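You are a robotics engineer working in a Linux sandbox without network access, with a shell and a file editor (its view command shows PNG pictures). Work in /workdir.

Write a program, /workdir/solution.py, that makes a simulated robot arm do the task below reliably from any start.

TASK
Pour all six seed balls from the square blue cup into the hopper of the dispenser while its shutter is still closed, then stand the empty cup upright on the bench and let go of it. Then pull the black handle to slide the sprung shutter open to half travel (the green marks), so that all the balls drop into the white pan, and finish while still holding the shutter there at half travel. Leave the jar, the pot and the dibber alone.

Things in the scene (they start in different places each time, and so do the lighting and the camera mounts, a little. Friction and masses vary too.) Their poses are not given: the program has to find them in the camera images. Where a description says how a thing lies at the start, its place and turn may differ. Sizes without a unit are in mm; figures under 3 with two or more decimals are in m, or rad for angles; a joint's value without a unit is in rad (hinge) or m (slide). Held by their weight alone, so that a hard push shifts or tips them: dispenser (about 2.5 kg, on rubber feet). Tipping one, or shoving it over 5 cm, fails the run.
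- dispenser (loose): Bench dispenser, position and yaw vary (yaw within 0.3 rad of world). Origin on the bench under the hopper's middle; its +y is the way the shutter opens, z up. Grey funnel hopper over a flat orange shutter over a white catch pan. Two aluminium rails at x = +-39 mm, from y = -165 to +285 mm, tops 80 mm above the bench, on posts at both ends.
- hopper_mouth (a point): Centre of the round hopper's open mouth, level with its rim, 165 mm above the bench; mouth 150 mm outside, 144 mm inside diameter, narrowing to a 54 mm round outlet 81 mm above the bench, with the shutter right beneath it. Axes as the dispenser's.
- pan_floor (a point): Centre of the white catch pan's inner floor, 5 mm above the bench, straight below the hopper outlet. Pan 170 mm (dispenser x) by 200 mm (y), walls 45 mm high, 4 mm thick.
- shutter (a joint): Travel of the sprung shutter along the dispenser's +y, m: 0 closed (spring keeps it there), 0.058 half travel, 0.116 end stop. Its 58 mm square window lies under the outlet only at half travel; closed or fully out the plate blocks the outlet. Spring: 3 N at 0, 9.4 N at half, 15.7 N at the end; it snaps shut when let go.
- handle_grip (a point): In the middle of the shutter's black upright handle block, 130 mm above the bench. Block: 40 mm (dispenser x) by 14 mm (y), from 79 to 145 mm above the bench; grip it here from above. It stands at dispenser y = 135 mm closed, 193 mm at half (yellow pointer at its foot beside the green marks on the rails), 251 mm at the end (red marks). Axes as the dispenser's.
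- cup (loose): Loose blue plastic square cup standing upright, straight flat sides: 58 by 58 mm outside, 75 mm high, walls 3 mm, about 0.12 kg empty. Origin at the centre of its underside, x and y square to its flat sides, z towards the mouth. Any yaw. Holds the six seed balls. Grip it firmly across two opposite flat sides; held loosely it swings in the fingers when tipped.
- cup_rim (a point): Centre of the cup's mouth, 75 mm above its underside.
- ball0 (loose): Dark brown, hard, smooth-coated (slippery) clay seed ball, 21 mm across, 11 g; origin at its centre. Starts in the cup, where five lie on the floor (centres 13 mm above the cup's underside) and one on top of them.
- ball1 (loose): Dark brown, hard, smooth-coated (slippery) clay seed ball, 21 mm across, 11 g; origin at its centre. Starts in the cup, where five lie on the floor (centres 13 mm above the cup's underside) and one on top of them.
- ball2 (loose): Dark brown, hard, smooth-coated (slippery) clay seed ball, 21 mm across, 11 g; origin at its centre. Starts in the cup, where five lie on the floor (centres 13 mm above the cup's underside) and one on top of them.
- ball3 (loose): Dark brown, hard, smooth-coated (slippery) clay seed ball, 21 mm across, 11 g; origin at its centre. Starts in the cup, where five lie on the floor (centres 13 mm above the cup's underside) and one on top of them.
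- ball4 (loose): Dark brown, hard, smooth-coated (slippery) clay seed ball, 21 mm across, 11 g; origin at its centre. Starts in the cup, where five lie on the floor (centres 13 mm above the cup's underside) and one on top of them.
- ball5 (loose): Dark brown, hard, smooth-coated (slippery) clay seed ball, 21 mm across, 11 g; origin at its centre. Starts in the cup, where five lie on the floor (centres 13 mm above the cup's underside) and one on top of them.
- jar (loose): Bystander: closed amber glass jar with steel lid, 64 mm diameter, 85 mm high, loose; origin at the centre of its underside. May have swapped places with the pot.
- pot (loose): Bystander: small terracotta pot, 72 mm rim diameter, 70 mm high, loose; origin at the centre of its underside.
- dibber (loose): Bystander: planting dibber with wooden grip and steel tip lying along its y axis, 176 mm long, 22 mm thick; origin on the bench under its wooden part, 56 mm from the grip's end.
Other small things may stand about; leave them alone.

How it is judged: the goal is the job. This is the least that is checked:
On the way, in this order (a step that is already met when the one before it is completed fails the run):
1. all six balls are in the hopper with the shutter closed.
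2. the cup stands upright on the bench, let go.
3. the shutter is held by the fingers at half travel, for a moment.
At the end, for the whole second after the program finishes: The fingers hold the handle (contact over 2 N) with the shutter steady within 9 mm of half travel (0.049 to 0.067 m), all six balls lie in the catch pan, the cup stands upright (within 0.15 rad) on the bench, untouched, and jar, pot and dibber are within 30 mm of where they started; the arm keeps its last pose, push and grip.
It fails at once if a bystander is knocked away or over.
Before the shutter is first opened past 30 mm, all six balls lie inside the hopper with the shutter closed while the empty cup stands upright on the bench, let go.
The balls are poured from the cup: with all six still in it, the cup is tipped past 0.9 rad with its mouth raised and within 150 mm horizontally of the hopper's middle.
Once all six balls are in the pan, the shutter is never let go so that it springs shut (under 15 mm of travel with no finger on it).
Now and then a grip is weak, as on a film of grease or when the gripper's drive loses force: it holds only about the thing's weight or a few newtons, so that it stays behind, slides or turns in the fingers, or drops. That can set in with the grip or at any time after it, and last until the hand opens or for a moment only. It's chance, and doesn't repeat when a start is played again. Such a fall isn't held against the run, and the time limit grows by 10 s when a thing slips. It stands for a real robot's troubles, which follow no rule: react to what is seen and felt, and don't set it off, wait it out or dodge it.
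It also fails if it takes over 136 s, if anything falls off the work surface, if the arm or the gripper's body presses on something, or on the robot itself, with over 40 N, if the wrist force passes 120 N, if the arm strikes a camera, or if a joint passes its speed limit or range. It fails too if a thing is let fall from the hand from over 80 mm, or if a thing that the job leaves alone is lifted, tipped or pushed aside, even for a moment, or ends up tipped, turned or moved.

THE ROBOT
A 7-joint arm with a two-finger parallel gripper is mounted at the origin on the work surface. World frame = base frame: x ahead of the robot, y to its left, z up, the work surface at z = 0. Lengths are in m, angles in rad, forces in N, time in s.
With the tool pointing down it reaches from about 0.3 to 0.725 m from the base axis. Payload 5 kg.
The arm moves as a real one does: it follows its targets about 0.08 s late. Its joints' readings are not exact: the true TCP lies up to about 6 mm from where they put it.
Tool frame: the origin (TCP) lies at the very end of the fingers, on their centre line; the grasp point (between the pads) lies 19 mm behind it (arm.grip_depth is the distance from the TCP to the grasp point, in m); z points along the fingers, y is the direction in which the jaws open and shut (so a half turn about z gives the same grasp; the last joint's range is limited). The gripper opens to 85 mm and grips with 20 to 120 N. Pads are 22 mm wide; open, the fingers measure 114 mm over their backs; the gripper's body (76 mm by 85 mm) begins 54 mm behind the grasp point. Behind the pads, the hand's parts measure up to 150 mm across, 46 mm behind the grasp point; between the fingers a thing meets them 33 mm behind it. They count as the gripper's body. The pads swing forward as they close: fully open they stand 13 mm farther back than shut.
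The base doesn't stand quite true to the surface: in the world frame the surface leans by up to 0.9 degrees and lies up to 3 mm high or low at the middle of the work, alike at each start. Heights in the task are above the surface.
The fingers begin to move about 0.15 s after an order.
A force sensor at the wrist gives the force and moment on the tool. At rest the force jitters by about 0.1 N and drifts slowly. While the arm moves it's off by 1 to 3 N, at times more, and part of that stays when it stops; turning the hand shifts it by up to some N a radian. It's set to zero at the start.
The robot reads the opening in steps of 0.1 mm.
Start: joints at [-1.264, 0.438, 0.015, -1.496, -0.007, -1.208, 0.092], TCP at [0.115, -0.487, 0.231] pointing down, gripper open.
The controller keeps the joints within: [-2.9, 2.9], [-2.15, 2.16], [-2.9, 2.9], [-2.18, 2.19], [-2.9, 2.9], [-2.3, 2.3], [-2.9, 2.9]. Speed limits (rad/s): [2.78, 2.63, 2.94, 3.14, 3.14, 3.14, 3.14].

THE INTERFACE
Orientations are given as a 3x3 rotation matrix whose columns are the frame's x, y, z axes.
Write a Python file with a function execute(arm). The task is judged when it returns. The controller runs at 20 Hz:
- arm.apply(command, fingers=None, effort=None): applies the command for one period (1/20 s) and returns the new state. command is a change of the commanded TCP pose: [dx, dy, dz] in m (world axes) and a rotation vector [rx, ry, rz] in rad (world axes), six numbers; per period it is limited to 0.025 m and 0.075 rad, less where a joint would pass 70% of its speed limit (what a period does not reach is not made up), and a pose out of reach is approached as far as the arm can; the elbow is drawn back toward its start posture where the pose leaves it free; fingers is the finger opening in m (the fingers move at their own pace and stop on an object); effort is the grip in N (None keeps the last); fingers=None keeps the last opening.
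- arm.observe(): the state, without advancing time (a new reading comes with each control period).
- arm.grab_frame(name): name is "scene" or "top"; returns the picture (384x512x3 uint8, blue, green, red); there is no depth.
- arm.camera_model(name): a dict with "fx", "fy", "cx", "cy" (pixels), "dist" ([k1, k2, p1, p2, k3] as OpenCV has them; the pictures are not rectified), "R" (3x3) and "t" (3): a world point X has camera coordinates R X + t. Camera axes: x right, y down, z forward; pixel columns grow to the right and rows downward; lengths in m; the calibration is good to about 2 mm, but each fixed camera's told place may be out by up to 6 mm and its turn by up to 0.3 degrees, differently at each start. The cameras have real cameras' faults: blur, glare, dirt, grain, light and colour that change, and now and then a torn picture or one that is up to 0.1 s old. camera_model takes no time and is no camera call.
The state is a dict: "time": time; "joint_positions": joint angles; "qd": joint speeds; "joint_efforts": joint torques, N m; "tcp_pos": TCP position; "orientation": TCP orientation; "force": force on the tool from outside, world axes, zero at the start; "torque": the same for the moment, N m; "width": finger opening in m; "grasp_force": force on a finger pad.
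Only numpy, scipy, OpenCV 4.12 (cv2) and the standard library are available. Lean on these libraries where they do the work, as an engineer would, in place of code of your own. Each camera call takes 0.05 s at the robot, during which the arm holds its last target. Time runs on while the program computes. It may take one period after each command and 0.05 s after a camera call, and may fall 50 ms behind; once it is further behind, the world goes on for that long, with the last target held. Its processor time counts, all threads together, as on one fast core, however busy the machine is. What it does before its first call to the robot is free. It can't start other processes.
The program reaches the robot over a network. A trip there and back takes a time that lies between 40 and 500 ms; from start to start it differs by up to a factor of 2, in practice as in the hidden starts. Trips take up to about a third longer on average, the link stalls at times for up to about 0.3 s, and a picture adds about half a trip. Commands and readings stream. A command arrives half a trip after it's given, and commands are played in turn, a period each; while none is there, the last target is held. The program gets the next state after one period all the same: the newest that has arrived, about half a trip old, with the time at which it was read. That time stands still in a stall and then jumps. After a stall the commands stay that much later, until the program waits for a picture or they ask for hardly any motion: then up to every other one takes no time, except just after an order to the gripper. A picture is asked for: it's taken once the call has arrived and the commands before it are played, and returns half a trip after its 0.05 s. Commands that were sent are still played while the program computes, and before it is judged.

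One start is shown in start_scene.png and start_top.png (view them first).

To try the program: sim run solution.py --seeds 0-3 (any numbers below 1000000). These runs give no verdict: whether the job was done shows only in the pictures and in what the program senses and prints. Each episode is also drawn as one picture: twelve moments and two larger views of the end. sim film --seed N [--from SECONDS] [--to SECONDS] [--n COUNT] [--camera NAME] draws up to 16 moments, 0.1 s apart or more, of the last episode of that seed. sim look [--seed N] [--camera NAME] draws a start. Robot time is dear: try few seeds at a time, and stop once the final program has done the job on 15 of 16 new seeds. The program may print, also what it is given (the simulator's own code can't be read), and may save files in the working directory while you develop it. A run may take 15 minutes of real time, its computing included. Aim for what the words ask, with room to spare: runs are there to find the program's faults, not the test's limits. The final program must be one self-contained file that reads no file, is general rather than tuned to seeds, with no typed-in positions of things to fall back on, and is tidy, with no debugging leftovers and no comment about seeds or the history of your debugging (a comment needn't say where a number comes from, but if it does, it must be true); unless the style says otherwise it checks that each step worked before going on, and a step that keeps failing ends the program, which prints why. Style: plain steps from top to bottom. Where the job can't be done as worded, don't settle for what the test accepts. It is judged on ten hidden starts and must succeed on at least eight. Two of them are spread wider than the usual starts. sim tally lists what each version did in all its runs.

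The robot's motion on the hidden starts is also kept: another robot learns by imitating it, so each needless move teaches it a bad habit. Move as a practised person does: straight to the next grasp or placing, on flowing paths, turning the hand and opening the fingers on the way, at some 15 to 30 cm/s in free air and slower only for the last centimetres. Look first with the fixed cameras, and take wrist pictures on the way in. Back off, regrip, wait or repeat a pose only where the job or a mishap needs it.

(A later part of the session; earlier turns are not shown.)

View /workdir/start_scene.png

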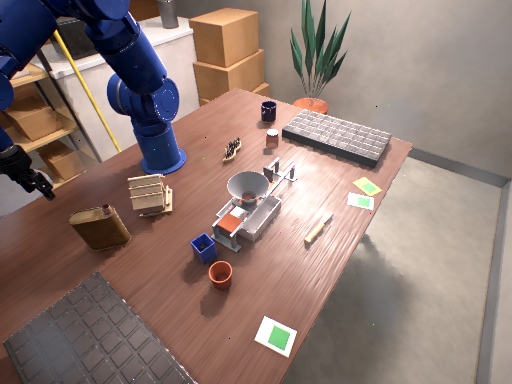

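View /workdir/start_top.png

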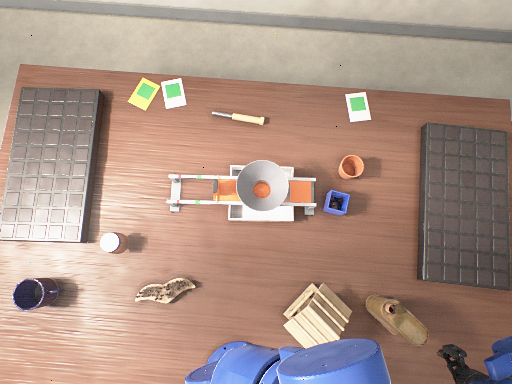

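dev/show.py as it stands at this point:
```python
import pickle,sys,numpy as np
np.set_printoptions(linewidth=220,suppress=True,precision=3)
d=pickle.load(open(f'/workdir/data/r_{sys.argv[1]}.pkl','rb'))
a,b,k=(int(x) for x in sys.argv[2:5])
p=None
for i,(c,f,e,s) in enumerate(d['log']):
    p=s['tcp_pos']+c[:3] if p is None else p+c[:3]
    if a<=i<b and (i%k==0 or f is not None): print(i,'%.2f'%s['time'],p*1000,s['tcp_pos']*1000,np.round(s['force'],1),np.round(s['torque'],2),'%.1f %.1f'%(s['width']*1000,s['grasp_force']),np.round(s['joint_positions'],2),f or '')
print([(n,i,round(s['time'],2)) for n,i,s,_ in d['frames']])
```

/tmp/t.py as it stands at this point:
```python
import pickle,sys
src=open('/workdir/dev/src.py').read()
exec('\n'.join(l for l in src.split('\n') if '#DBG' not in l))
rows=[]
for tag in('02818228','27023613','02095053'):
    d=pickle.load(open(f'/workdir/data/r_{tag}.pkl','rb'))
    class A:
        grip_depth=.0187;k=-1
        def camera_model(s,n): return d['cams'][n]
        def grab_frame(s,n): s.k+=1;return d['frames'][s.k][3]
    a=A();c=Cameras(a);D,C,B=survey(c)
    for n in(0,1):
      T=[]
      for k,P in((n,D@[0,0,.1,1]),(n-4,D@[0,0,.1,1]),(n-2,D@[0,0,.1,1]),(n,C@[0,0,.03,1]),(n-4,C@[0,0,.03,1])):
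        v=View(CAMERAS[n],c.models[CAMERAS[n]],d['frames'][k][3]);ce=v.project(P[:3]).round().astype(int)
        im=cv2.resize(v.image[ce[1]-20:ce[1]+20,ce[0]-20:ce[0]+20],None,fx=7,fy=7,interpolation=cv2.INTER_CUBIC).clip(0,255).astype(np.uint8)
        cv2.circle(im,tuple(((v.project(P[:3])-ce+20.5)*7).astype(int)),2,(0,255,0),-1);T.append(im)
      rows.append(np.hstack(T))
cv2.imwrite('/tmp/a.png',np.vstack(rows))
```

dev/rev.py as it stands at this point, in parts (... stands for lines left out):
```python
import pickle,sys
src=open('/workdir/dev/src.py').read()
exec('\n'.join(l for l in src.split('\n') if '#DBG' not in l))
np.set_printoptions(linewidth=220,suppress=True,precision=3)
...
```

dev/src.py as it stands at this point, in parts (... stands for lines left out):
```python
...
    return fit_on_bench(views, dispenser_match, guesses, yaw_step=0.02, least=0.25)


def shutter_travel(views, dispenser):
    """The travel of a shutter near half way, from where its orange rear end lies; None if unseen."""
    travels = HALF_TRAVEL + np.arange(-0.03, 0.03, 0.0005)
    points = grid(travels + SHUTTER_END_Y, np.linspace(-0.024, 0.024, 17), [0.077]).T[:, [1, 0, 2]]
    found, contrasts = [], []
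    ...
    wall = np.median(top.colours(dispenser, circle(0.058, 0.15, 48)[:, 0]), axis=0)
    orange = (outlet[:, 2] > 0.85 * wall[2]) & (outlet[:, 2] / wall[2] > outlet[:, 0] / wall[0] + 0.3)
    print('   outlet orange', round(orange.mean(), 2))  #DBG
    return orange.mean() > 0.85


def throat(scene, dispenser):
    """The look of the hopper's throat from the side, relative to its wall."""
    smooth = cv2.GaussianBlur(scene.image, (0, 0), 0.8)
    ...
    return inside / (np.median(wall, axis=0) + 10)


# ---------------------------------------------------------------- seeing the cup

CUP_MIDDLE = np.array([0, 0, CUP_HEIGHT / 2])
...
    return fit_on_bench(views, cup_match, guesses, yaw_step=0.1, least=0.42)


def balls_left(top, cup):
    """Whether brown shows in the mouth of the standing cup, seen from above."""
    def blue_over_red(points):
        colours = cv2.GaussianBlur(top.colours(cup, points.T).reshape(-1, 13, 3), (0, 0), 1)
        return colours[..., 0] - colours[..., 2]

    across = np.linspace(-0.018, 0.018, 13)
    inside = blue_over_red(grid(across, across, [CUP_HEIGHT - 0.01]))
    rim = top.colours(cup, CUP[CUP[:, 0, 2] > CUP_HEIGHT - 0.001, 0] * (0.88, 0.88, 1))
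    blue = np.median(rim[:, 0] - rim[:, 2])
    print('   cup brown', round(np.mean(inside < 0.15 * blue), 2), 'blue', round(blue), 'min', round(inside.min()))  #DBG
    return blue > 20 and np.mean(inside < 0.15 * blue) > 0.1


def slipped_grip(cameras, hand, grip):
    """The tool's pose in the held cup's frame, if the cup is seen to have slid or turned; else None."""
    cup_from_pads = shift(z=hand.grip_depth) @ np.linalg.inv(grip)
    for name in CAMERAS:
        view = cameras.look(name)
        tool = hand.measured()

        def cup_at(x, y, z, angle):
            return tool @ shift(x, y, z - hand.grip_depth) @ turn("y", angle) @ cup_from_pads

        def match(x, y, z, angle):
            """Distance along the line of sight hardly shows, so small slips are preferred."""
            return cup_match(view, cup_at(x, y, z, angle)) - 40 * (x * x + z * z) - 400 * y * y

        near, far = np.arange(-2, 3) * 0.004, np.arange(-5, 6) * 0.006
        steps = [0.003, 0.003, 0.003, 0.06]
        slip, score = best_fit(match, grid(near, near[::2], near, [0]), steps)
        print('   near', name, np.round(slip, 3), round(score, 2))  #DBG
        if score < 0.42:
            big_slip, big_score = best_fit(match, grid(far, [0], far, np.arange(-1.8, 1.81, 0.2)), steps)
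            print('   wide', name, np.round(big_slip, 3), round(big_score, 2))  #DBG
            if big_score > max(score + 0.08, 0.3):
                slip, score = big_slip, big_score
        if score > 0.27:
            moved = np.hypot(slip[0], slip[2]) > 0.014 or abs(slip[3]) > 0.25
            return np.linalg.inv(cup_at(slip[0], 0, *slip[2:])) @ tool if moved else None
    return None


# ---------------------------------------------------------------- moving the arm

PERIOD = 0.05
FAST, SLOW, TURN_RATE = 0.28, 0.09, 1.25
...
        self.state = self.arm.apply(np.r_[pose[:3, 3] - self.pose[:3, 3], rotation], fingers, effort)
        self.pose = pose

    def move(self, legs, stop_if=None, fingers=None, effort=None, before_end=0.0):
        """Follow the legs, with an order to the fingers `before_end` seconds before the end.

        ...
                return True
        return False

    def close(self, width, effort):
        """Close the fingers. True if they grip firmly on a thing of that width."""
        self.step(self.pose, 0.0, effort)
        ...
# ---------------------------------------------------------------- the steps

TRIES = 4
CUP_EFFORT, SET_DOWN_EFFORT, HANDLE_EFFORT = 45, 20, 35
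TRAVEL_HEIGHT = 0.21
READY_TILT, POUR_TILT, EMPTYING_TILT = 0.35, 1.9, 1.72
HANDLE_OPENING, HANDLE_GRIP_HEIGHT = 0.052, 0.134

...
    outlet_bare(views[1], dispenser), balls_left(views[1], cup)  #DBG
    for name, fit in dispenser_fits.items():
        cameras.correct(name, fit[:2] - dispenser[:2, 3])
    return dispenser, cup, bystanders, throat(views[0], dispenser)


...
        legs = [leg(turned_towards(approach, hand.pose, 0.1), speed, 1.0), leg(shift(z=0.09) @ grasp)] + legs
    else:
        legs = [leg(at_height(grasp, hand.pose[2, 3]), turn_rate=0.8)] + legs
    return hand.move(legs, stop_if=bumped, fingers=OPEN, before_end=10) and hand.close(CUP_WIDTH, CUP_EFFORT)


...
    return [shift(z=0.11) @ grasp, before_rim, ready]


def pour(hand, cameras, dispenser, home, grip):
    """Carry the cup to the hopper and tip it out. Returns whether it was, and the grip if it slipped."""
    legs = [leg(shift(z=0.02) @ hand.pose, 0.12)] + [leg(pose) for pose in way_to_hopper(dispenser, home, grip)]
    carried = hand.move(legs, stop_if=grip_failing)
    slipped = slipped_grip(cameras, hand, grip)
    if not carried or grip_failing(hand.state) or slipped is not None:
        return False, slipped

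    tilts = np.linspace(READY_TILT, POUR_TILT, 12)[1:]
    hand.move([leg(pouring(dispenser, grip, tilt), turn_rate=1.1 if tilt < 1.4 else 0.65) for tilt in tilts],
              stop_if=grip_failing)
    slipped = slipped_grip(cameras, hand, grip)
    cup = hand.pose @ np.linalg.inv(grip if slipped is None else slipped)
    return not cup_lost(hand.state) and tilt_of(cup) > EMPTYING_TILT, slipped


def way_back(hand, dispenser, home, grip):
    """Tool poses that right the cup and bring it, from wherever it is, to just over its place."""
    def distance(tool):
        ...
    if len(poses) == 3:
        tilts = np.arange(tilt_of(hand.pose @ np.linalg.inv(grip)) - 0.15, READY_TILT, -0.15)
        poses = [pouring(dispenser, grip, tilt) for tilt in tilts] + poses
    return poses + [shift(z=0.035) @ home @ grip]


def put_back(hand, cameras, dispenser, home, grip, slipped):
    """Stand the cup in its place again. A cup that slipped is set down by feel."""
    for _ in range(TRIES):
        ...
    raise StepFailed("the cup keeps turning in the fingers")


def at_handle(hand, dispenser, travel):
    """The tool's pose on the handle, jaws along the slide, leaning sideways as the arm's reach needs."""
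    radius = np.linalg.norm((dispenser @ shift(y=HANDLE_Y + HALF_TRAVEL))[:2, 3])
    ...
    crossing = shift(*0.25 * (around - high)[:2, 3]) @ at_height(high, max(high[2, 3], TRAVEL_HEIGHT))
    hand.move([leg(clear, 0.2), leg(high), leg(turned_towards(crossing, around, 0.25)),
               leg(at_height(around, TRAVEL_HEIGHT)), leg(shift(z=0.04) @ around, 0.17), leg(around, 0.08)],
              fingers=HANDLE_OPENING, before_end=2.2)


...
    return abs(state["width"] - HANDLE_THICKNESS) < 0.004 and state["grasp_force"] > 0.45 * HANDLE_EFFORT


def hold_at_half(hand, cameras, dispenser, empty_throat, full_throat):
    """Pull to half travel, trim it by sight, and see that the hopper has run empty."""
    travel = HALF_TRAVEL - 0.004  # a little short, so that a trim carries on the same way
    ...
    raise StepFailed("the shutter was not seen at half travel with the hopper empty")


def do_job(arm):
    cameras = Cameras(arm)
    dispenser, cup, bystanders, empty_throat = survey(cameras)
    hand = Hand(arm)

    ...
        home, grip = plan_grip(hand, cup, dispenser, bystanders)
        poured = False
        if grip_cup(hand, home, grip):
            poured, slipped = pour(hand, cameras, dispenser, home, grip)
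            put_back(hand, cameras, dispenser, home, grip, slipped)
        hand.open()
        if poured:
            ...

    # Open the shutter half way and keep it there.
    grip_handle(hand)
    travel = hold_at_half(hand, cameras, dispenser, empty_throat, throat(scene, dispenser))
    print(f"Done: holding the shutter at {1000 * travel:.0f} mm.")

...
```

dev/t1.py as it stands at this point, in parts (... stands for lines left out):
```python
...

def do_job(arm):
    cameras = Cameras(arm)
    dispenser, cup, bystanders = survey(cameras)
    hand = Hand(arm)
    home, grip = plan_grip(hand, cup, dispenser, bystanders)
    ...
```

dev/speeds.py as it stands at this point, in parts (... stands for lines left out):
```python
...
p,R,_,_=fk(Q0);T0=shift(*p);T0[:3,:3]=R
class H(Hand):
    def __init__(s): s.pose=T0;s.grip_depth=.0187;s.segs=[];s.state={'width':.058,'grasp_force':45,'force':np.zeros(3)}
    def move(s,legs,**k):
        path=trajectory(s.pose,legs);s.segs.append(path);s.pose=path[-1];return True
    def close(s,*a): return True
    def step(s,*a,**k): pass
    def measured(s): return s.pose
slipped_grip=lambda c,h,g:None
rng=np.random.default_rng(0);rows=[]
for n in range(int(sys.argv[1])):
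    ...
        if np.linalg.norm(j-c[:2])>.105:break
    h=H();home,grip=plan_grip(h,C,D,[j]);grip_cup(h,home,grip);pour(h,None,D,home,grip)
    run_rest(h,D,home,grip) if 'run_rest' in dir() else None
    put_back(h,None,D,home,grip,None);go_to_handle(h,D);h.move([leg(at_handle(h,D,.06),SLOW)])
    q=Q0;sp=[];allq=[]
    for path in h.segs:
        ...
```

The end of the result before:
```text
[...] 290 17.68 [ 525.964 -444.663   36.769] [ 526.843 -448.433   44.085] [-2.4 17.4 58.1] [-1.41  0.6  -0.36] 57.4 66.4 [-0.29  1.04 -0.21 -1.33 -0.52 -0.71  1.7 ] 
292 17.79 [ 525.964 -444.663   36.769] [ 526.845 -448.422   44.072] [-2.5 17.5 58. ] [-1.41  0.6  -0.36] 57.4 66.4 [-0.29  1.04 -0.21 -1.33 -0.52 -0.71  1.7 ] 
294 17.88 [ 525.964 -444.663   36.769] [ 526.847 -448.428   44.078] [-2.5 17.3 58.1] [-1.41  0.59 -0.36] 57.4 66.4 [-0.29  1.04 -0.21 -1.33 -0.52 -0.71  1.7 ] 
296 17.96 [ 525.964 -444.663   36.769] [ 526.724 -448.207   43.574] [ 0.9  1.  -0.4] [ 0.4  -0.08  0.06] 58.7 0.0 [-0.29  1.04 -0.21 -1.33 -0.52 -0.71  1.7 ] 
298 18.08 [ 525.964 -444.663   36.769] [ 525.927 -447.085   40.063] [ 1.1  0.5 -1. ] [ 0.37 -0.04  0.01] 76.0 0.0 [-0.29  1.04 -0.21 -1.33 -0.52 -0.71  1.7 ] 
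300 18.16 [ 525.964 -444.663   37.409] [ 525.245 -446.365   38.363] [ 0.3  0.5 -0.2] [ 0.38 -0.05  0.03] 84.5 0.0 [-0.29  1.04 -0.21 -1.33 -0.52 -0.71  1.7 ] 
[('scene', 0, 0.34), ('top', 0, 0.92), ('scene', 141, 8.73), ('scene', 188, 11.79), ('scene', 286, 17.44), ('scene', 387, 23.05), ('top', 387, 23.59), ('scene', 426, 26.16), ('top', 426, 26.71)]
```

```bash
cd /workdir; python3 dev/show.py 51325395 66 112 2; cat > /tmp/t.py <<'E'
import sys;sys.path.insert(0,'/workdir/dev')
from rev import *
for tag in '27023613 48255016 42119133 51325395 02818228 02095053'.split():
    d,D,C,V,h=load(tag);print(tag)
    for k in list(range(2))+list(range(h,len(d['frames']))):
        v=V(k);g=grid(np.arange(-2,3)*.004,np.arange(-3,13)*.004,[-.02,0,.02])
        f,s=best_fit(lambda *p:dispenser_match(v,D@on_bench(*p)),g,[.002,.002,.01])
        print('  ',k,v.name,f,round(s,2),shutter_travel([v],D@on_bench(*f)))
E
python3 /tmp/t.py
```

```text
66 4.47 [ 525.964 -444.663   36.769] [ 525.872 -445.033   37.017] [ 0.7  1.1 -0.3] [ 0.4  -0.08  0.05] 85.0 0.0 [-0.29  1.05 -0.22 -1.33 -0.5  -0.71  1.69] 
68 4.57 [ 525.964 -444.663   36.769] [ 525.837 -445.163   37.159] [ 0.8  0.9 -0.4] [ 0.39 -0.08  0.05] 85.0 0.0 [-0.29  1.05 -0.22 -1.33 -0.5  -0.71  1.69] 
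70 4.66 [ 525.964 -444.663   36.769] [ 525.813 -445.283   37.33 ] [ 1.   0.8 -0.4] [ 0.38 -0.09  0.03] 76.2 0.0 [-0.28  1.05 -0.22 -1.33 -0.5  -0.71  1.69] 
72 4.78 [ 525.964 -444.663   36.769] [ 525.772 -445.403   37.507] [ 0.6  0.7 -0.4] [ 0.39 -0.08  0.04] 59.8 0.0 [-0.28  1.05 -0.22 -1.33 -0.5  -0.71  1.69] 
74 4.85 [ 525.964 -444.663   36.769] [ 525.83  -445.549   37.718] [1.6 1.4 2.7] [ 0.22 -0.19  0.13] 57.6 49.0 [-0.28  1.05 -0.22 -1.33 -0.5  -0.71  1.69] 
76 4.96 [ 525.964 -444.663   37.153] [ 525.818 -445.512   37.751] [ 0.6  0.8 -2.6] [ 0.58 -0.08  0.04] 57.6 48.8 [-0.28  1.05 -0.22 -1.33 -0.5  -0.71  1.69] 
78 5.07 [ 525.964 -444.663   39.596] [ 525.817 -445.362   37.709] [2.6 0.4 4. ] [-0.06 -0.3   0.22] 57.6 49.1 [-0.28  1.05 -0.22 -1.33 -0.5  -0.71  1.69] 
80 5.15 [ 525.964 -444.663   46.775] [ 525.525 -445.317   37.7  ] [2.2 1.  2.2] [ 0.12 -0.22  0.16] 57.6 49.1 [-0.28  1.05 -0.22 -1.33 -0.49 -0.71  1.69] 
82 5.27 [ 525.964 -444.663   61.065] [ 525.341 -445.205   37.707] [1.4 0.2 1.6] [ 0.03 -0.14  0.11] 57.6 49.0 [-0.28  1.05 -0.22 -1.33 -0.49 -0.71  1.69] 
84 5.37 [ 525.97  -444.627   82.37 ] [ 525.317 -445.134   37.69 ] [ 1.7 -0.5  3.3] [-0.24 -0.23  0.13] 57.6 49.0 [-0.28  1.05 -0.22 -1.33 -0.49 -0.71  1.69] 
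86 5.47 [ 526.191 -443.361  107.254] [ 525.282 -445.087   37.672] [ 2.1 -1.4  8. ] [-0.85 -0.42  0.1 ] 57.6 49.5 [-0.28  1.05 -0.22 -1.33 -0.49 -0.71  1.69] 
88 5.57 [ 527.283 -437.091  129.837] [ 524.98  -444.576   38.149] [ 2.4  0.7 -4.4] [ 0.67 -0.18  0.08] 57.6 48.6 [-0.28  1.05 -0.22 -1.33 -0.49 -0.71  1.68] 
90 5.67 [ 529.817 -422.546  145.803] [ 520.398 -444.669   47.683] [-0.1 -0.1 -5.3] [ 0.68 -0.05 -0.  ] 57.6 48.6 [-0.28  1.03 -0.22 -1.32 -0.48 -0.73  1.66] 
92 5.77 [ 533.705 -400.226  155.337] [ 521.796 -445.13    70.525] [ 0.6  1.3 -2. ] [ 0.6  -0.08  0.03] 57.6 48.6 [-0.28  1.   -0.22 -1.32 -0.48 -0.77  1.64] 
94 5.87 [ 538.29  -373.903  161.559] [ 524.777 -444.096   97.849] [ 0.  -1.  -0.9] [ 0.57 -0.09  0.05] 57.6 48.6 [-0.29  0.95 -0.21 -1.31 -0.47 -0.81  1.62] 
96 5.97 [ 542.997 -346.885  167.206] [ 526.083 -441.081  123.58 ] [-1.  -0.7 -1.2] [ 0.53 -0.12  0.06] 57.6 48.6 [-0.29  0.91 -0.2  -1.3  -0.47 -0.85  1.6 ] 
98 6.06 [ 547.704 -319.868  172.854] [ 525.811 -434.529  141.891] [-0.2 -1.  -2. ] [ 0.46 -0.02 -0.01] 57.6 48.6 [-0.28  0.88 -0.19 -1.29 -0.46 -0.89  1.59] 
100 6.17 [ 552.41  -292.85   178.501] [ 531.39  -416.13   157.122] [ 1.3 -0.1 -1.4] [ 0.45 -0.06  0.04] 57.6 48.6 [-0.25  0.85 -0.19 -1.29 -0.45 -0.92  1.59] 
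102 6.23 [ 557.117 -265.832  184.148] [ 535.671 -399.134  162.103] [-0.3  0.9 -2.3] [ 0.53 -0.11  0.06] 57.6 48.6 [-0.23  0.83 -0.19 -1.3  -0.44 -0.94  1.6 ] 
104 6.37 [ 561.823 -238.815  189.795] [ 541.741 -362.695  167.637] [ 1.3  1.  -4.1] [ 0.55 -0.06  0.03] 57.6 48.6 [-0.18  0.81 -0.18 -1.32 -0.43 -0.97  1.62] 
106 6.46 [ 566.53  -211.797  195.443] [ 546.273 -337.35   172.363] [ 1.2 -0.2 -3.9] [ 0.54 -0.06  0.04] 57.6 48.6 [-0.14  0.79 -0.17 -1.33 -0.42 -0.99  1.63] 
108 6.57 [ 571.236 -184.779  201.09 ] [ 551.89  -307.817  178.745] [ 1.7 -0.7 -3.2] [ 0.52 -0.05  0.02] 57.6 48.6 [-0.1   0.77 -0.17 -1.33 -0.41 -1.02  1.65] 
110 6.66 [ 575.943 -157.762  206.737] [ 556.22  -282.994  183.923] [ 4.   1.4 -0.7] [ 0.48 -0.09  0.03] 57.6 48.6 [-0.07  0.75 -0.16 -1.33 -0.4  -1.05  1.67] 
[('scene', 0, 0.34), ('top', 0, 0.92), ('scene', 141, 8.73), ('scene', 188, 11.79), ('scene', 286, 17.44), ('scene', 387, 23.05), ('top', 387, 23.59), ('scene', 426, 26.16), ('top', 426, 26.71)]
27023613
   0 scene [0.    0.001 0.01 ] 0.3 None
   1 top [ 0.     0.    -0.012] 0.55 None
   6 scene [-0.006 -0.006 -0.012] 0.29 None
   7 top [ 0.001  0.001 -0.017] 0.44 None
   8 scene [-0.005 -0.001 -0.017] 0.32 0.06200000000000003
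   9 top [ 0.     0.    -0.013] 0.51 0.06200000000000004
   10 scene [-0.004  0.001 -0.014] 0.32 0.05650000000000003
   11 top [0.003 0.034 0.006] 0.46 None
48255016
   0 scene [-0.     0.    -0.003] 0.4 None
   1 top [-0.     0.     0.001] 0.57 None
   5 scene [ 0.001  0.001 -0.001] 0.34 None
   6 top [-0.     0.     0.002] 0.51 None
   7 scene [0.004 0.013 0.01 ] 0.37 0.04800000000000002
   8 top [0.003 0.019 0.01 ] 0.53 0.04600000000000002
   9 scene [0.003 0.025 0.011] 0.4 0.031000000000000007
   10 top [0.001 0.038 0.011] 0.52 None
42119133
   0 scene [-0.    -0.001  0.   ] 0.42 None
   1 top [ 0.    -0.    -0.001] 0.52 None
   5 scene [ 0.001  0.004 -0.   ] 0.42 None
   6 top [0.    0.001 0.002] 0.4 None
   7 scene [ 0.     0.004 -0.003] 0.42 0.05400000000000003
   8 top [ 0.001  0.    -0.001] 0.48 0.05700000000000002
51325395
   0 scene [ 0.    -0.    -0.001] 0.31 None
   1 top [0. 0. 0.] 0.55 None
   5 scene [0.    0.003 0.001] 0.36 None
   6 top [-0.     0.    -0.002] 0.48 None
   7 scene [ 0.001  0.002 -0.001] 0.38 0.05450000000000003
   8 top [ 0.001  0.002 -0.005] 0.53 0.05500000000000003
02818228
   0 scene [-0.     0.    -0.004] 0.32 None
   1 top [ 0.    -0.     0.002] 0.51 None
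   5 scene [ 0.     0.002 -0.001] 0.34 None
   6 top [0.    0.    0.002] 0.41 None
   7 scene [ 0.001  0.003 -0.007] 0.36 0.06500000000000003
   8 top [ 0.001  0.001 -0.002] 0.49 0.06600000000000003
02095053
   0 scene [ 0.    -0.    -0.005] 0.44 None
   1 top [-0.    -0.     0.006] 0.52 None
   5 scene [ 0. -0. -0.] 0.4 None
   6 top [ 0.    -0.     0.006] 0.36 None
   7 scene [ 0.    -0.001 -0.003] 0.44 0.06600000000000003
   8 top [ 0.    -0.     0.007] 0.42 0.06550000000000003
```

```bash
cd /workdir; cat > /tmp/t.py <<'E'
import sys;sys.path.insert(0,'/workdir/dev')
from rev import *
for tag in '27023613 48255016 42119133 51325395 02818228 02095053'.split():
    d,D,C,V,h=load(tag);o=[]
    for k in (0,h,h+2):
        v=V(k);P=D
        if tag=='48255016' and k>h:P=D@shift(y=.013)
        r=[]
        for rad,z in((.012,.108),(.015,.114)):
          c=v.colours(P,disc(rad,z));w=np.median(v.colours(P,disc(.02,.145)),axis=0)+10
          c=c/w;r+=[np.mean(c[:,2]-c[:,0]),c[:,0].mean(),c[:,2].std()]
        o.append(np.array(r).round(2))
    t=[V(k).colours(D,disc(.022,.085))/np.median(V(k).colours(D,circle(.058,.15,48)[:,0]),axis=0) for k in(h+1,h+3)]
    print(tag,*o,[np.percentile(x[:,0],[50,85]).round(2) for x in t])
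E
python3 /tmp/t.py
```

```text
27023613 [0.04 0.79 0.03 0.02 0.79 0.03] [0.21 0.65 0.21 0.2  0.68 0.24] [0.09 0.59 0.04 0.05 0.62 0.07] [array([0.45, 0.62]), array([0.49, 0.75])]
48255016 [0.38 0.42 0.1  0.29 0.47 0.04] [0.33 0.53 0.21 0.29 0.49 0.23] [0.13 0.68 0.3  0.11 0.6  0.19] [array([0.43, 0.61]), array([1.27, 1.53])]
42119133 [0.63 0.42 0.24 0.48 0.45 0.22] [0.38 0.61 0.35 0.27 0.57 0.35] [0.09 0.95 0.18 0.07 0.88 0.17] [array([0.34, 0.54]), array([0.47, 0.77])]
51325395 [0.37 0.87 0.25 0.34 0.76 0.22] [0.13 0.67 0.2  0.18 0.62 0.17] [0.07 1.23 0.34 0.04 1.11 0.33] [array([0.78, 0.81]), array([0.94, 1.15])]
02818228 [0.3  0.68 0.16 0.24 0.65 0.15] [0.26 0.67 0.26 0.25 0.67 0.28] [0.17 0.81 0.16 0.12 0.77 0.15] [array([0.82, 0.91]), array([0.83, 0.91])]
02095053 [0.45 0.29 0.23 0.31 0.37 0.18] [0.34 0.45 0.21 0.27 0.44 0.24] [0.07 0.65 0.08 0.06 0.64 0.08] [array([0.38, 0.56]), array([0.5 , 1.32])]
```

```bash
cd /workdir; python3 - <<'E'
s=open('dev/src.py').read()
def cut(a,b,new):
    global s
    i=s.index(a);j=s.index(b,i) if b else len(s);s=s[:i]+new+s[j:]
def rep(a,b):
    global s
    assert s.count(a)==1,a
    s=s.replace(a,b)
rep('def shutter_travel(','''def refit_dispenser(views, dispenser):
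    """The dispenser's pose near the known one, in case it has been dragged."""
    def match(*move):
        return sum(dispenser_match(view, dispenser @ on_bench(*move)) for view in views)

    move, _ = best_fit(match, grid([-0.004, 0, 0.004], np.arange(-2, 12) * 0.004, [0]), [0.002, 0.002, 0.01])
    print('   refit', np.round(move, 4), round(_, 2))  #DBG
    return dispenser @ on_bench(*move)


def shutter_travel(''')
rep("travels = HALF_TRAVEL + np.arange(-0.03, 0.03, 0.0005)","travels = HALF_TRAVEL + np.arange(-0.04, 0.025, 0.0005)")
rep("return orange.mean() > 0.85","return orange.mean() > 0.75")
cut('def throat(','# ---------------------------------------------------------------- seeing the cup','''def throat_brownness(scene, dispenser):
    """How brown the hopper's throat is against its grey wall, seen from the side."""
    wall = np.median(scene.colours(dispenser, disc(0.02, 0.145)), axis=0) + 10
    blue, _, red = np.mean(scene.colours(dispenser, disc(0.015, 0.114)) / wall, axis=0)
    print('   throat', round(red - blue, 2))  #DBG
    return red - blue


''')
cut('def balls_left','# ---------------------------------------------------------------- moving','''def balls_left(top, cup):
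    """Whether brown shows in the mouth of the standing cup, seen from above."""
    across = np.linspace(-0.027, 0.027, 19)
    colours = top.colours(cup, grid(across, across, [CUP_HEIGHT - 0.005]).T).reshape(19, 19, 3)
    blue = cv2.GaussianBlur(colours[..., 0] - colours[..., 2], (0, 0), 1)
    plastic = np.percentile(blue, 85)
    print('   cup brown', round(np.mean(blue[3:-3, 3:-3] < 0.15 * plastic), 2), 'blue', round(plastic), 'min', round(blue[3:-3, 3:-3].min()))  #DBG
    return plastic > 25 and np.mean(blue[3:-3, 3:-3] < 0.15 * plastic) > 0.08


def check_grip(cameras, hand, grip):
    """The tool's pose in the held cup's frame as it is seen now, and whether that is a real slip.

    A cup that neither camera can make out is taken to sit as before.
    """
    cup_from_pads = shift(z=hand.grip_depth) @ np.linalg.inv(grip)
    for name in CAMERAS:
        view = cameras.look(name)
        tool = hand.measured()
        pads = tool @ shift(z=-hand.grip_depth)
        level = turn("z", heading(tool[:, 1]) - np.pi / 2)

        def cup_at(along, across, up, angle):
            return level @ shift(along, across, up) @ level.T @ pads @ turn("y", angle) @ cup_from_pads

        def match(along, across, up, angle):
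            """Distance along the line of sight hardly shows, so the likelier slips are preferred."""
            return cup_match(view, cup_at(along, across, up, angle)) - 150 * along ** 2 - 400 * across ** 2 - 30 * up ** 2

        near, steps = np.arange(-2, 3) * 0.004, [0.003, 0.003, 0.003, 0.06]
        sinks = np.arange(-7, 3) * 0.005
        slip, score = best_fit(match, grid(near, near[::2], sinks, [0]), steps)
        print('   near', name, np.round(slip, 3), round(score, 2))  #DBG
        if score < 0.42:
            big_slip, big_score = best_fit(match, grid(2 * near, [0], sinks, np.arange(-1.8, 1.81, 0.2)), steps)
            print('   wide', name, np.round(big_slip, 3), round(big_score, 2))  #DBG
            if big_score > max(score + 0.08, 0.33):
                slip, score = big_slip, big_score
        if score > 0.3:
            along, _, up, angle = slip
            return np.linalg.inv(cup_at(along, 0, up, angle)) @ tool, np.hypot(along, up) > 0.014 or abs(angle) > 0.25
    return grip, False


''')
cut('    def move(self','    def wait','''    def move(self, legs, stop_if=None, fingers=None, fingers_at=0.0):
        """Follow the legs, setting the fingers at that share of the way. False if stop_if(state) cut it short."""
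        path = trajectory(self.pose, legs)
        for k, pose in enumerate(path):
            self.step(pose, fingers if k == int(fingers_at * len(path)) else None)
            if stop_if and stop_if(self.state):
                return False
        return True

''')
cut('    def close(self','    def open','''    def close(self, width, effort, ease=0.0):
        """Close the fingers, rising by `ease` as the pads swing forward. True if they grip that width firmly."""
        self.step(self.pose, 0.0, effort)
        for _ in range(8):
            self.step(shift(z=ease / 8) @ self.pose)
        return self.wait(1.5, lambda s: s["grasp_force"] > 0.6 * effort and abs(s["width"] - width) < 0.004)

''')
rep("CUP_EFFORT, SET_DOWN_EFFORT, HANDLE_EFFORT = 45, 20, 35","CUP_EFFORT, HANDLE_EFFORT = 45, 35")
rep("    return dispenser, cup, bystanders, throat(views[0], dispenser)","    return dispenser, cup, bystanders")
rep("fingers=OPEN, before_end=10) and hand.close(CUP_WIDTH, CUP_EFFORT)","fingers=OPEN) and hand.close(CUP_WIDTH, CUP_EFFORT, ease=0.002)")
rep("fingers=HANDLE_OPENING, before_end=2.2","fingers=HANDLE_OPENING, fingers_at=0.4")
cut('def pour(hand','def way_back','''def pour(hand, cameras, dispenser, home, grip):
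    """Carry the cup to the hopper and tip it out. Returns whether it was, and the grip as it is now."""
    legs = [leg(shift(z=0.02) @ hand.pose, 0.12)] + [leg(pose) for pose in way_to_hopper(dispenser, home, grip)]
    carried = hand.move(legs, stop_if=grip_failing)
    seen, slipped = check_grip(cameras, hand, grip)
    if not carried or slipped or grip_failing(hand.state):
        return False, seen if slipped else grip

    tilts = np.linspace(READY_TILT, POUR_TILT, 12)[1:]
    hand.move([leg(pouring(dispenser, grip, tilt), turn_rate=1.1 if tilt < 1.4 else 0.65) for tilt in tilts],
              stop_if=grip_failing)
    seen, slipped = check_grip(cameras, hand, grip)
    grip = seen if slipped else grip
    return not cup_lost(hand.state) and tilt_of(hand.pose @ np.linalg.inv(grip)) > EMPTYING_TILT, grip


''')
rep("return poses + [shift(z=0.035) @ home @ grip]","return poses + [shift(z=HOVER) @ home @ grip]")
rep("TRAVEL_HEIGHT = 0.21\n","TRAVEL_HEIGHT, HOVER = 0.21, 0.03\n")
cut('def put_back','def at_handle','''def put_back(hand, cameras, dispenser, home, grip):
    """Bring the cup back over its place, look how it hangs, and stand it down."""
    for _ in range(TRIES):
        # A cup that turned in the fingers changes the hand's lean, which the bench and the arm's reach limit.
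        lean = np.arctan2(grip[0, 2], -grip[2, 2])
        yaw = heading(home[:, 0]) if lean > -0.1 else heading(home[:, 3]) - 1.5
        place = on_bench(*home[:2, 3], yaw) @ turn("y", lean - np.clip(lean, -0.85, 0.85))
        place = shift(z=-transform(place, CUP_CORNERS)[:, 2].min()) @ place
        if cup_lost(hand.state) or not hand.move([leg(pose) for pose in way_back(hand, dispenser, place, grip)], cup_lost):
            return
        seen, _ = check_grip(cameras, hand, grip)
        if tilt_of(hand.pose @ np.linalg.inv(seen)) < tilt_of(place) + 0.3:
            break
        grip = seen
    else:
        raise StepFailed("the cup keeps turning in the fingers")

    gap = transform(hand.pose @ np.linalg.inv(seen), CUP_CORNERS)[:, 2].min()
    print('   gap', round(gap, 4))  #DBG
    if gap > HOVER - 0.007:
        hand.move([leg(shift(z=-HOVER) @ hand.pose, SLOW)])
    else:  # it has slid down in the fingers: feel for the bench
        hand.move([leg(shift(z=min(0.0, 0.002 - gap)) @ hand.pose, SLOW), leg(shift(z=-HOVER) @ hand.pose, 0.008)],
                  stop_if=lambda state: cup_lost(state) or state["force"][2] > 5)


''')
cut('def hold_at_half','def do_job','''def hold_at_half(hand, cameras, dispenser, full_throat):
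    """Pull to half travel, trim it by sight, and see that the hopper has run empty. Returns the travel.

    The hand bears down a little throughout: were it to lift, the spring would drag the dispenser along.
    """
    def pulled(travel):
        return shift(z=-press) @ at_handle(hand, dispenser, travel)

    travel, press, shakes = HALF_TRAVEL - 0.005, 0.0025, 0
    hand.move([leg(pulled(0.008), 0.06), leg(pulled(travel), SLOW)])
    for _ in range(3 * TRIES):
        views = cameras.look_both()
        hand.measured()
        standing = refit_dispenser(views, dispenser)
        seen = shutter_travel(views, standing)
        print('   kin', round((np.linalg.inv(dispenser) @ hand.measured())[1, 3] - HANDLE_Y, 4), np.round(hand.state['force'], 1))  #DBG
        lifting = hand.state["force"][2] < 2
        if not handle_held(hand.state):
            print("The grip on the handle gave way.")
            hand.open(min(OPEN, hand.state["width"] + 0.03))
            grip_handle(hand)
        elif seen is None:
            continue
        elif abs(seen - HALF_TRAVEL) > 0.004 or (lifting and press < 0.005):
            press = min(0.006, press + 0.0015 * lifting)
            travel = np.clip(travel + HALF_TRAVEL - seen, HALF_TRAVEL - 0.02, HALF_TRAVEL + 0.04)
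            hand.move([leg(pulled(travel), 0.04)])
        elif throat_brownness(views[0], standing) < max(0.16, 0.8 * full_throat):
            return seen
        elif shakes < 2:
            print("Balls seem stuck in the hopper.")
            shakes += 1
            hand.move([leg(pulled(travel + offset), 0.03) for offset in (0.008, -0.008, 0.0)])
        else:
            raise StepFailed("the shutter is at half travel, but the hopper does not run empty")
    raise StepFailed("the shutter was not seen at half travel")


''')
rep("dispenser, cup, bystanders, empty_throat = survey","dispenser, cup, bystanders = survey")
rep('''poured, slipped = pour(hand, cameras, dispenser, home, grip)
            put_back(hand, cameras, dispenser, home, grip, slipped)''','''poured, grip = pour(hand, cameras, dispenser, home, grip)
            put_back(hand, cameras, dispenser, home, grip)''')
rep("empty_throat, throat(scene, dispenser))","throat_brownness(scene, dispenser))")
open('dev/src.py','w').write(s)
t=open('dev/speeds.py').read()
t=t.replace("slipped_grip=lambda c,h,g:None","check_grip=lambda c,h,g:(g,False)").replace("put_back(h,None,D,home,grip,None)","put_back(h,None,D,home,grip)").replace("def close(s,*a)","def close(s,*a,**k)").replace("def move(s,legs,**k)","def move(s,legs,*a,**k)")
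open('dev/speeds.py','w').write(t)
E
cat > dev/go.sh <<'E'
cd /workdir; cat dev/src.py $2 dev/z_log.py > dev/run.py; sim run dev/run.py --seeds $1 > /tmp/out.txt 2>&1; cat /tmp/out.txt >> dev/all_runs.txt
python3 - <<'P'
import re
t=open('/tmp/out.txt').read()
t=re.sub(r'\n {7}',' | ',t).replace('\n  printed:','').replace('(forces smoothed over 0.04 s; joint_speed as a share of its limit)','')
t=re.sub(r'\| fit (\w)\w+ \[[^\]]*\]',r'\1',t)
print(re.sub(r' +',' ','\n'.join(l for l in t.split('\n') if 'drawn' not in l)))
P
python3 dev/rev.py $(grep TAG /tmp/out.txt | awk '{print $2}')
E
time bash dev/go.sh 1,2,6,7,9,11
```

View /tmp/a.png

```text
seed 1: ran (27.6 s, 0.38 s of it while the program computed)
 peaks : {'wrist_N': 43.87, 'joint_speed': 0.41} s 0.3 t 0.55 s 0.61 t 0.79 | outlet orange 0.9 | cup brown 0.25 blue 121 min -11 | grip: lean rel 131 clear 0.056 cost 0.49 z 0.037 | near scene [ 0.001 0.005 -0.002 -0.107] 0.52 | near scene [-0.004 0.002 -0.002 -0.008] 0.19 | wide scene [-0.004 0.002 -0.002 -0.008] 0.19 | near top [0.005 0. 0.01 0.018] 0.43 | near scene [-0.001 0.003 -0.004 -0.028] 0.6 | gap 0.025 s 0.71 t 0.78 | cup brown 0.0 blue 146 min 88 | outlet orange 0.13 | throat 0.17 | refit [ 0.0002 0.0001 -0.0097] 0.77 | shutter scene 0.0605 0.27 | shutter top 0.0615 0.27 | kin 0.053 [-7.1 -8.8 35. ] | throat 0.04
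 Done: holding the shutter at 61 mm.
 TAG 27023613
seed 2: ran (29.11 s, 0.36 s of it while the program computed)
 peaks : {'wrist_N': 25.94, 'joint_speed': 0.55} s 0.4 t 0.57 s 0.77 t 0.76 | outlet orange 0.87 | cup brown 0.53 blue 70 min -11 | grip: lean rel 66 clear 0.178 cost 0.64 z 0.037 | near scene [ 0.001 -0. 0.004 -0.123] 0.52 | near scene [ 0.003 -0.004 -0.004 -0.003] 0.36 | wide scene [ 0.003 -0.004 -0.003 0.006] 0.36 | near scene [ 0. 0.003 0. -0.04 ] 0.6 | gap 0.0288 s 0.79 t 0.73 | cup brown 0.0 blue 94 min 38 | outlet orange 0.07 | throat 0.32 | refit [ 0.0022 0.0008 -0.0001] 0.93 | shutter scene 0.06 0.31 | shutter top 0.0625 0.32 | kin 0.0539 [-4.3 -9.3 4.4] | throat 0.04
 Done: holding the shutter at 61 mm.
 TAG 48255016
seed 6: ran (15.16 s, 0.57 s of it while the program computed)
 peaks : {'wrist_N': 14.23, 'joint_speed': 0.48} s 0.45 t 0.53 s 0.58 t 0.7 | outlet orange 1.0 | cup brown 0.33 blue 104 min -24 | grip: lean rel 87 clear 0.345 cost 0.88 z 0.044 | near scene [-0.002 0.001 -0.013 0.046] 0.38 | wide scene [-0.002 0.001 -0.013 0.046] 0.38 | near scene [ 0. 0. -0.001 0.058] 0.4 | wide scene [ 0. 0. -0.001 0.058] 0.4 | gap 0.0273
 The grip on the cup did not hold. s 0.38 t 0.36 s 0.39 t 0.36 s 0.39 t 0.38 s 0.39 t 0.36
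 Stopped: the cup does not stand upright on the bench
 TAG 28248329
seed 7: ran (28.54 s, 0.31 s of it while the program computed)
 peaks : {'wrist_N': 47.84, 'joint_speed': 0.47} s 0.39 t 0.49 s 0.81 t 0.73 | outlet orange 0.97 | cup brown 0.41 blue 91 min -25 | grip: lean rel 98 clear 0.011 cost 1.3 z 0.044 | near scene [ 0.002 0.003 -0.002 -0.077] 0.59 | near scene [ 0.003 -0.001 -0.001 -0.02 ] 0.59 | near scene [-0.005 -0.001 0.006 -0.001] 0.63 | gap 0.0359 s 0.83 t 0.75 | cup brown 0.0 blue 118 min 73 | outlet orange 0.18 | throat 0.1 | refit [ 0. -0.0004 0.0073] 0.86 | shutter scene 0.0585 0.31 | shutter top 0.0605 0.23 | kin 0.054 [-16.3 -6.1 29.9] | throat 0.0
 Done: holding the shutter at 59 mm.
 TAG 48675595
seed 9: ran (28.89 s, 0.43 s of it while the program computed)
 peaks : {'wrist_N': 52.1, 'joint_speed': 0.35} s 0.3 t 0.42 s 0.7 t 0.62 | outlet orange 0.17 | cup brown 0.5 blue 110 min -36 | grip: lean rel 72 clear 0.238 cost 0.54 z 0.037 | near scene [-0.005 -0.001 0.002 0.135] 0.39 | wide scene [0.001 0. 0.005 0.178] 0.39 | near scene [-0.009 0.001 -0.003 -0.06 ] 0.23 | wide scene [-0.009 0.001 -0.003 -0.06 ] 0.23 | near top [-0.005 -0.001 0.006 -0.027] 0.22 | wide top [-0.002 0.001 0.006 -0.158] 0.22 | near scene [-0.001 -0.004 0.003 -0.093] 0.48 | gap 0.0307 s 0.6 t 0.56 | cup brown 0.0 blue 124 min 21 | outlet orange 0.0 | throat 0.16 | refit [ 0.0004 0.0013 -0.0015] 0.58 | shutter scene 0.0535 0.19 | shutter top 0.033 0.07 | kin 0.0467 [-13. -10. 18.] | refit [ 0.0004 0.0014 -0.0018] 0.58 | shutter scene 0.057 0.19 | shutter top 0.058 0.12 | kin 0.0506 [-11.1 -10. 15.6] | throat 0.08
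 Done: holding the shutter at 57 mm.
 TAG 22843742
seed 11: ran (25.87 s, 0.23 s of it while the program computed)
 peaks : {'wrist_N': 63.68, 'joint_speed': 0.53} s 0.45 t 0.15 s 0.66 t 0.25 | outlet orange 0.0 | cup brown 0.0 blue 23 min 5 | grip: lean rel 161 clear 0.076 cost 1.02 z 0.037 | near scene [-0.011 0.005 0.002 -0.036] 0.59 | near scene [-0.002 0.004 -0.005 0.011] 0.61 | near scene [ 0.001 0.002 -0.003 -0.045] 0.61 | gap 0.0253 s 0.67 t 0.68 | cup brown 0.0 blue 95 min 47 | outlet orange 0.0 | throat 0.29 | refit [-0.0007 0.0013 0.0066] 0.85 | shutter scene 0.044 0.23 | shutter top 0.021 0.03 | kin 0.0486 [-21.3 -2.2 58.1] | refit [-0.0009 0.0012 0.0066] 0.89 | shutter scene 0.0585 0.18 | shutter top 0.021 0.04 | kin 0.0619 [-21.5 -3.7 54.1] | throat 0.08
 Done: holding the shutter at 59 mm.
 TAG 22826853
6 run

27023613 ['#286 t17.6 [-7. 11. 46.] w58', '#409 t24.9 [-12.  -8.  40.] w13'] [('s', 8.5, 1), ('s', 11.3, 3), ('t', 11.9, 4), ('s', 16.5, 1), ('s', 22.6, 2), ('t', 23.1, 3), ('s', 25.6, 36), ('t', 26.1, 36)]
48255016 ['#77 t5.2 [-2.  4. 19.] w58', '#294 t18.3 [-1.  6. 28.] w57', '#417 t26.1 [-17.  -3.  10.] w13'] [('s', 8.9, 1), ('s', 12.0, 1), ('s', 16.8, 1), ('s', 23.2, 0), ('t', 24.0, 0), ('s', 26.9, 11), ('t', 27.5, 11)]
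28248329 ['#116 t8.1 [-2.  1. 14.] w57'] [('s', 5.4, 2), ('s', 6.7, 3), ('s', 9.8, 1), ('t', 10.3, 1), ('s', 10.9, 1), ('t', 11.4, 1), ('s', 12.0, 1), ('t', 12.5, 1), ('s', 13.1, 1), ('t', 13.6, 1)]
48675595 ['#76 t5.2 [-1. 10. 39.] w58', '#279 t17.7 [ 1. 13. 60.] w57', '#404 t25.4 [-16.  -4.  34.] w13'] [('s', 8.7, 2), ('s', 11.9, 2), ('s', 16.4, 1), ('s', 22.6, 1), ('t', 23.3, 0), ('s', 26.2, 34), ('t', 26.9, 34)]
22843742 ['#295 t17.6 [ 2. 11. 62.] w57', '#413 t24.4 [-18.  -6.  34.] w13'] [('s', 8.5, 3), ('s', 11.3, 2), ('t', 11.8, 2), ('s', 16.5, 2), ('s', 22.6, 1), ('t', 23.0, 1), ('s', 25.4, 24), ('t', 25.9, 24), ('s', 27.0, 21), ('t', 27.4, 21)]
22826853 ['#258 t15.2 [-7.  7. 34.] w57', '#364 t21.4 [-21.   1.  60.] w13'] [('s', 7.5, 1), ('s', 10.3, 3), ('s', 14.2, 1), ('s', 19.3, 0), ('t', 19.8, 1), ('s', 22.2, 61), ('t', 22.6, 61), ('s', 24.0, 58), ('t', 24.5, 58)]

real	1m41.068s
user	0m3.245s
sys	0m0.292s
```

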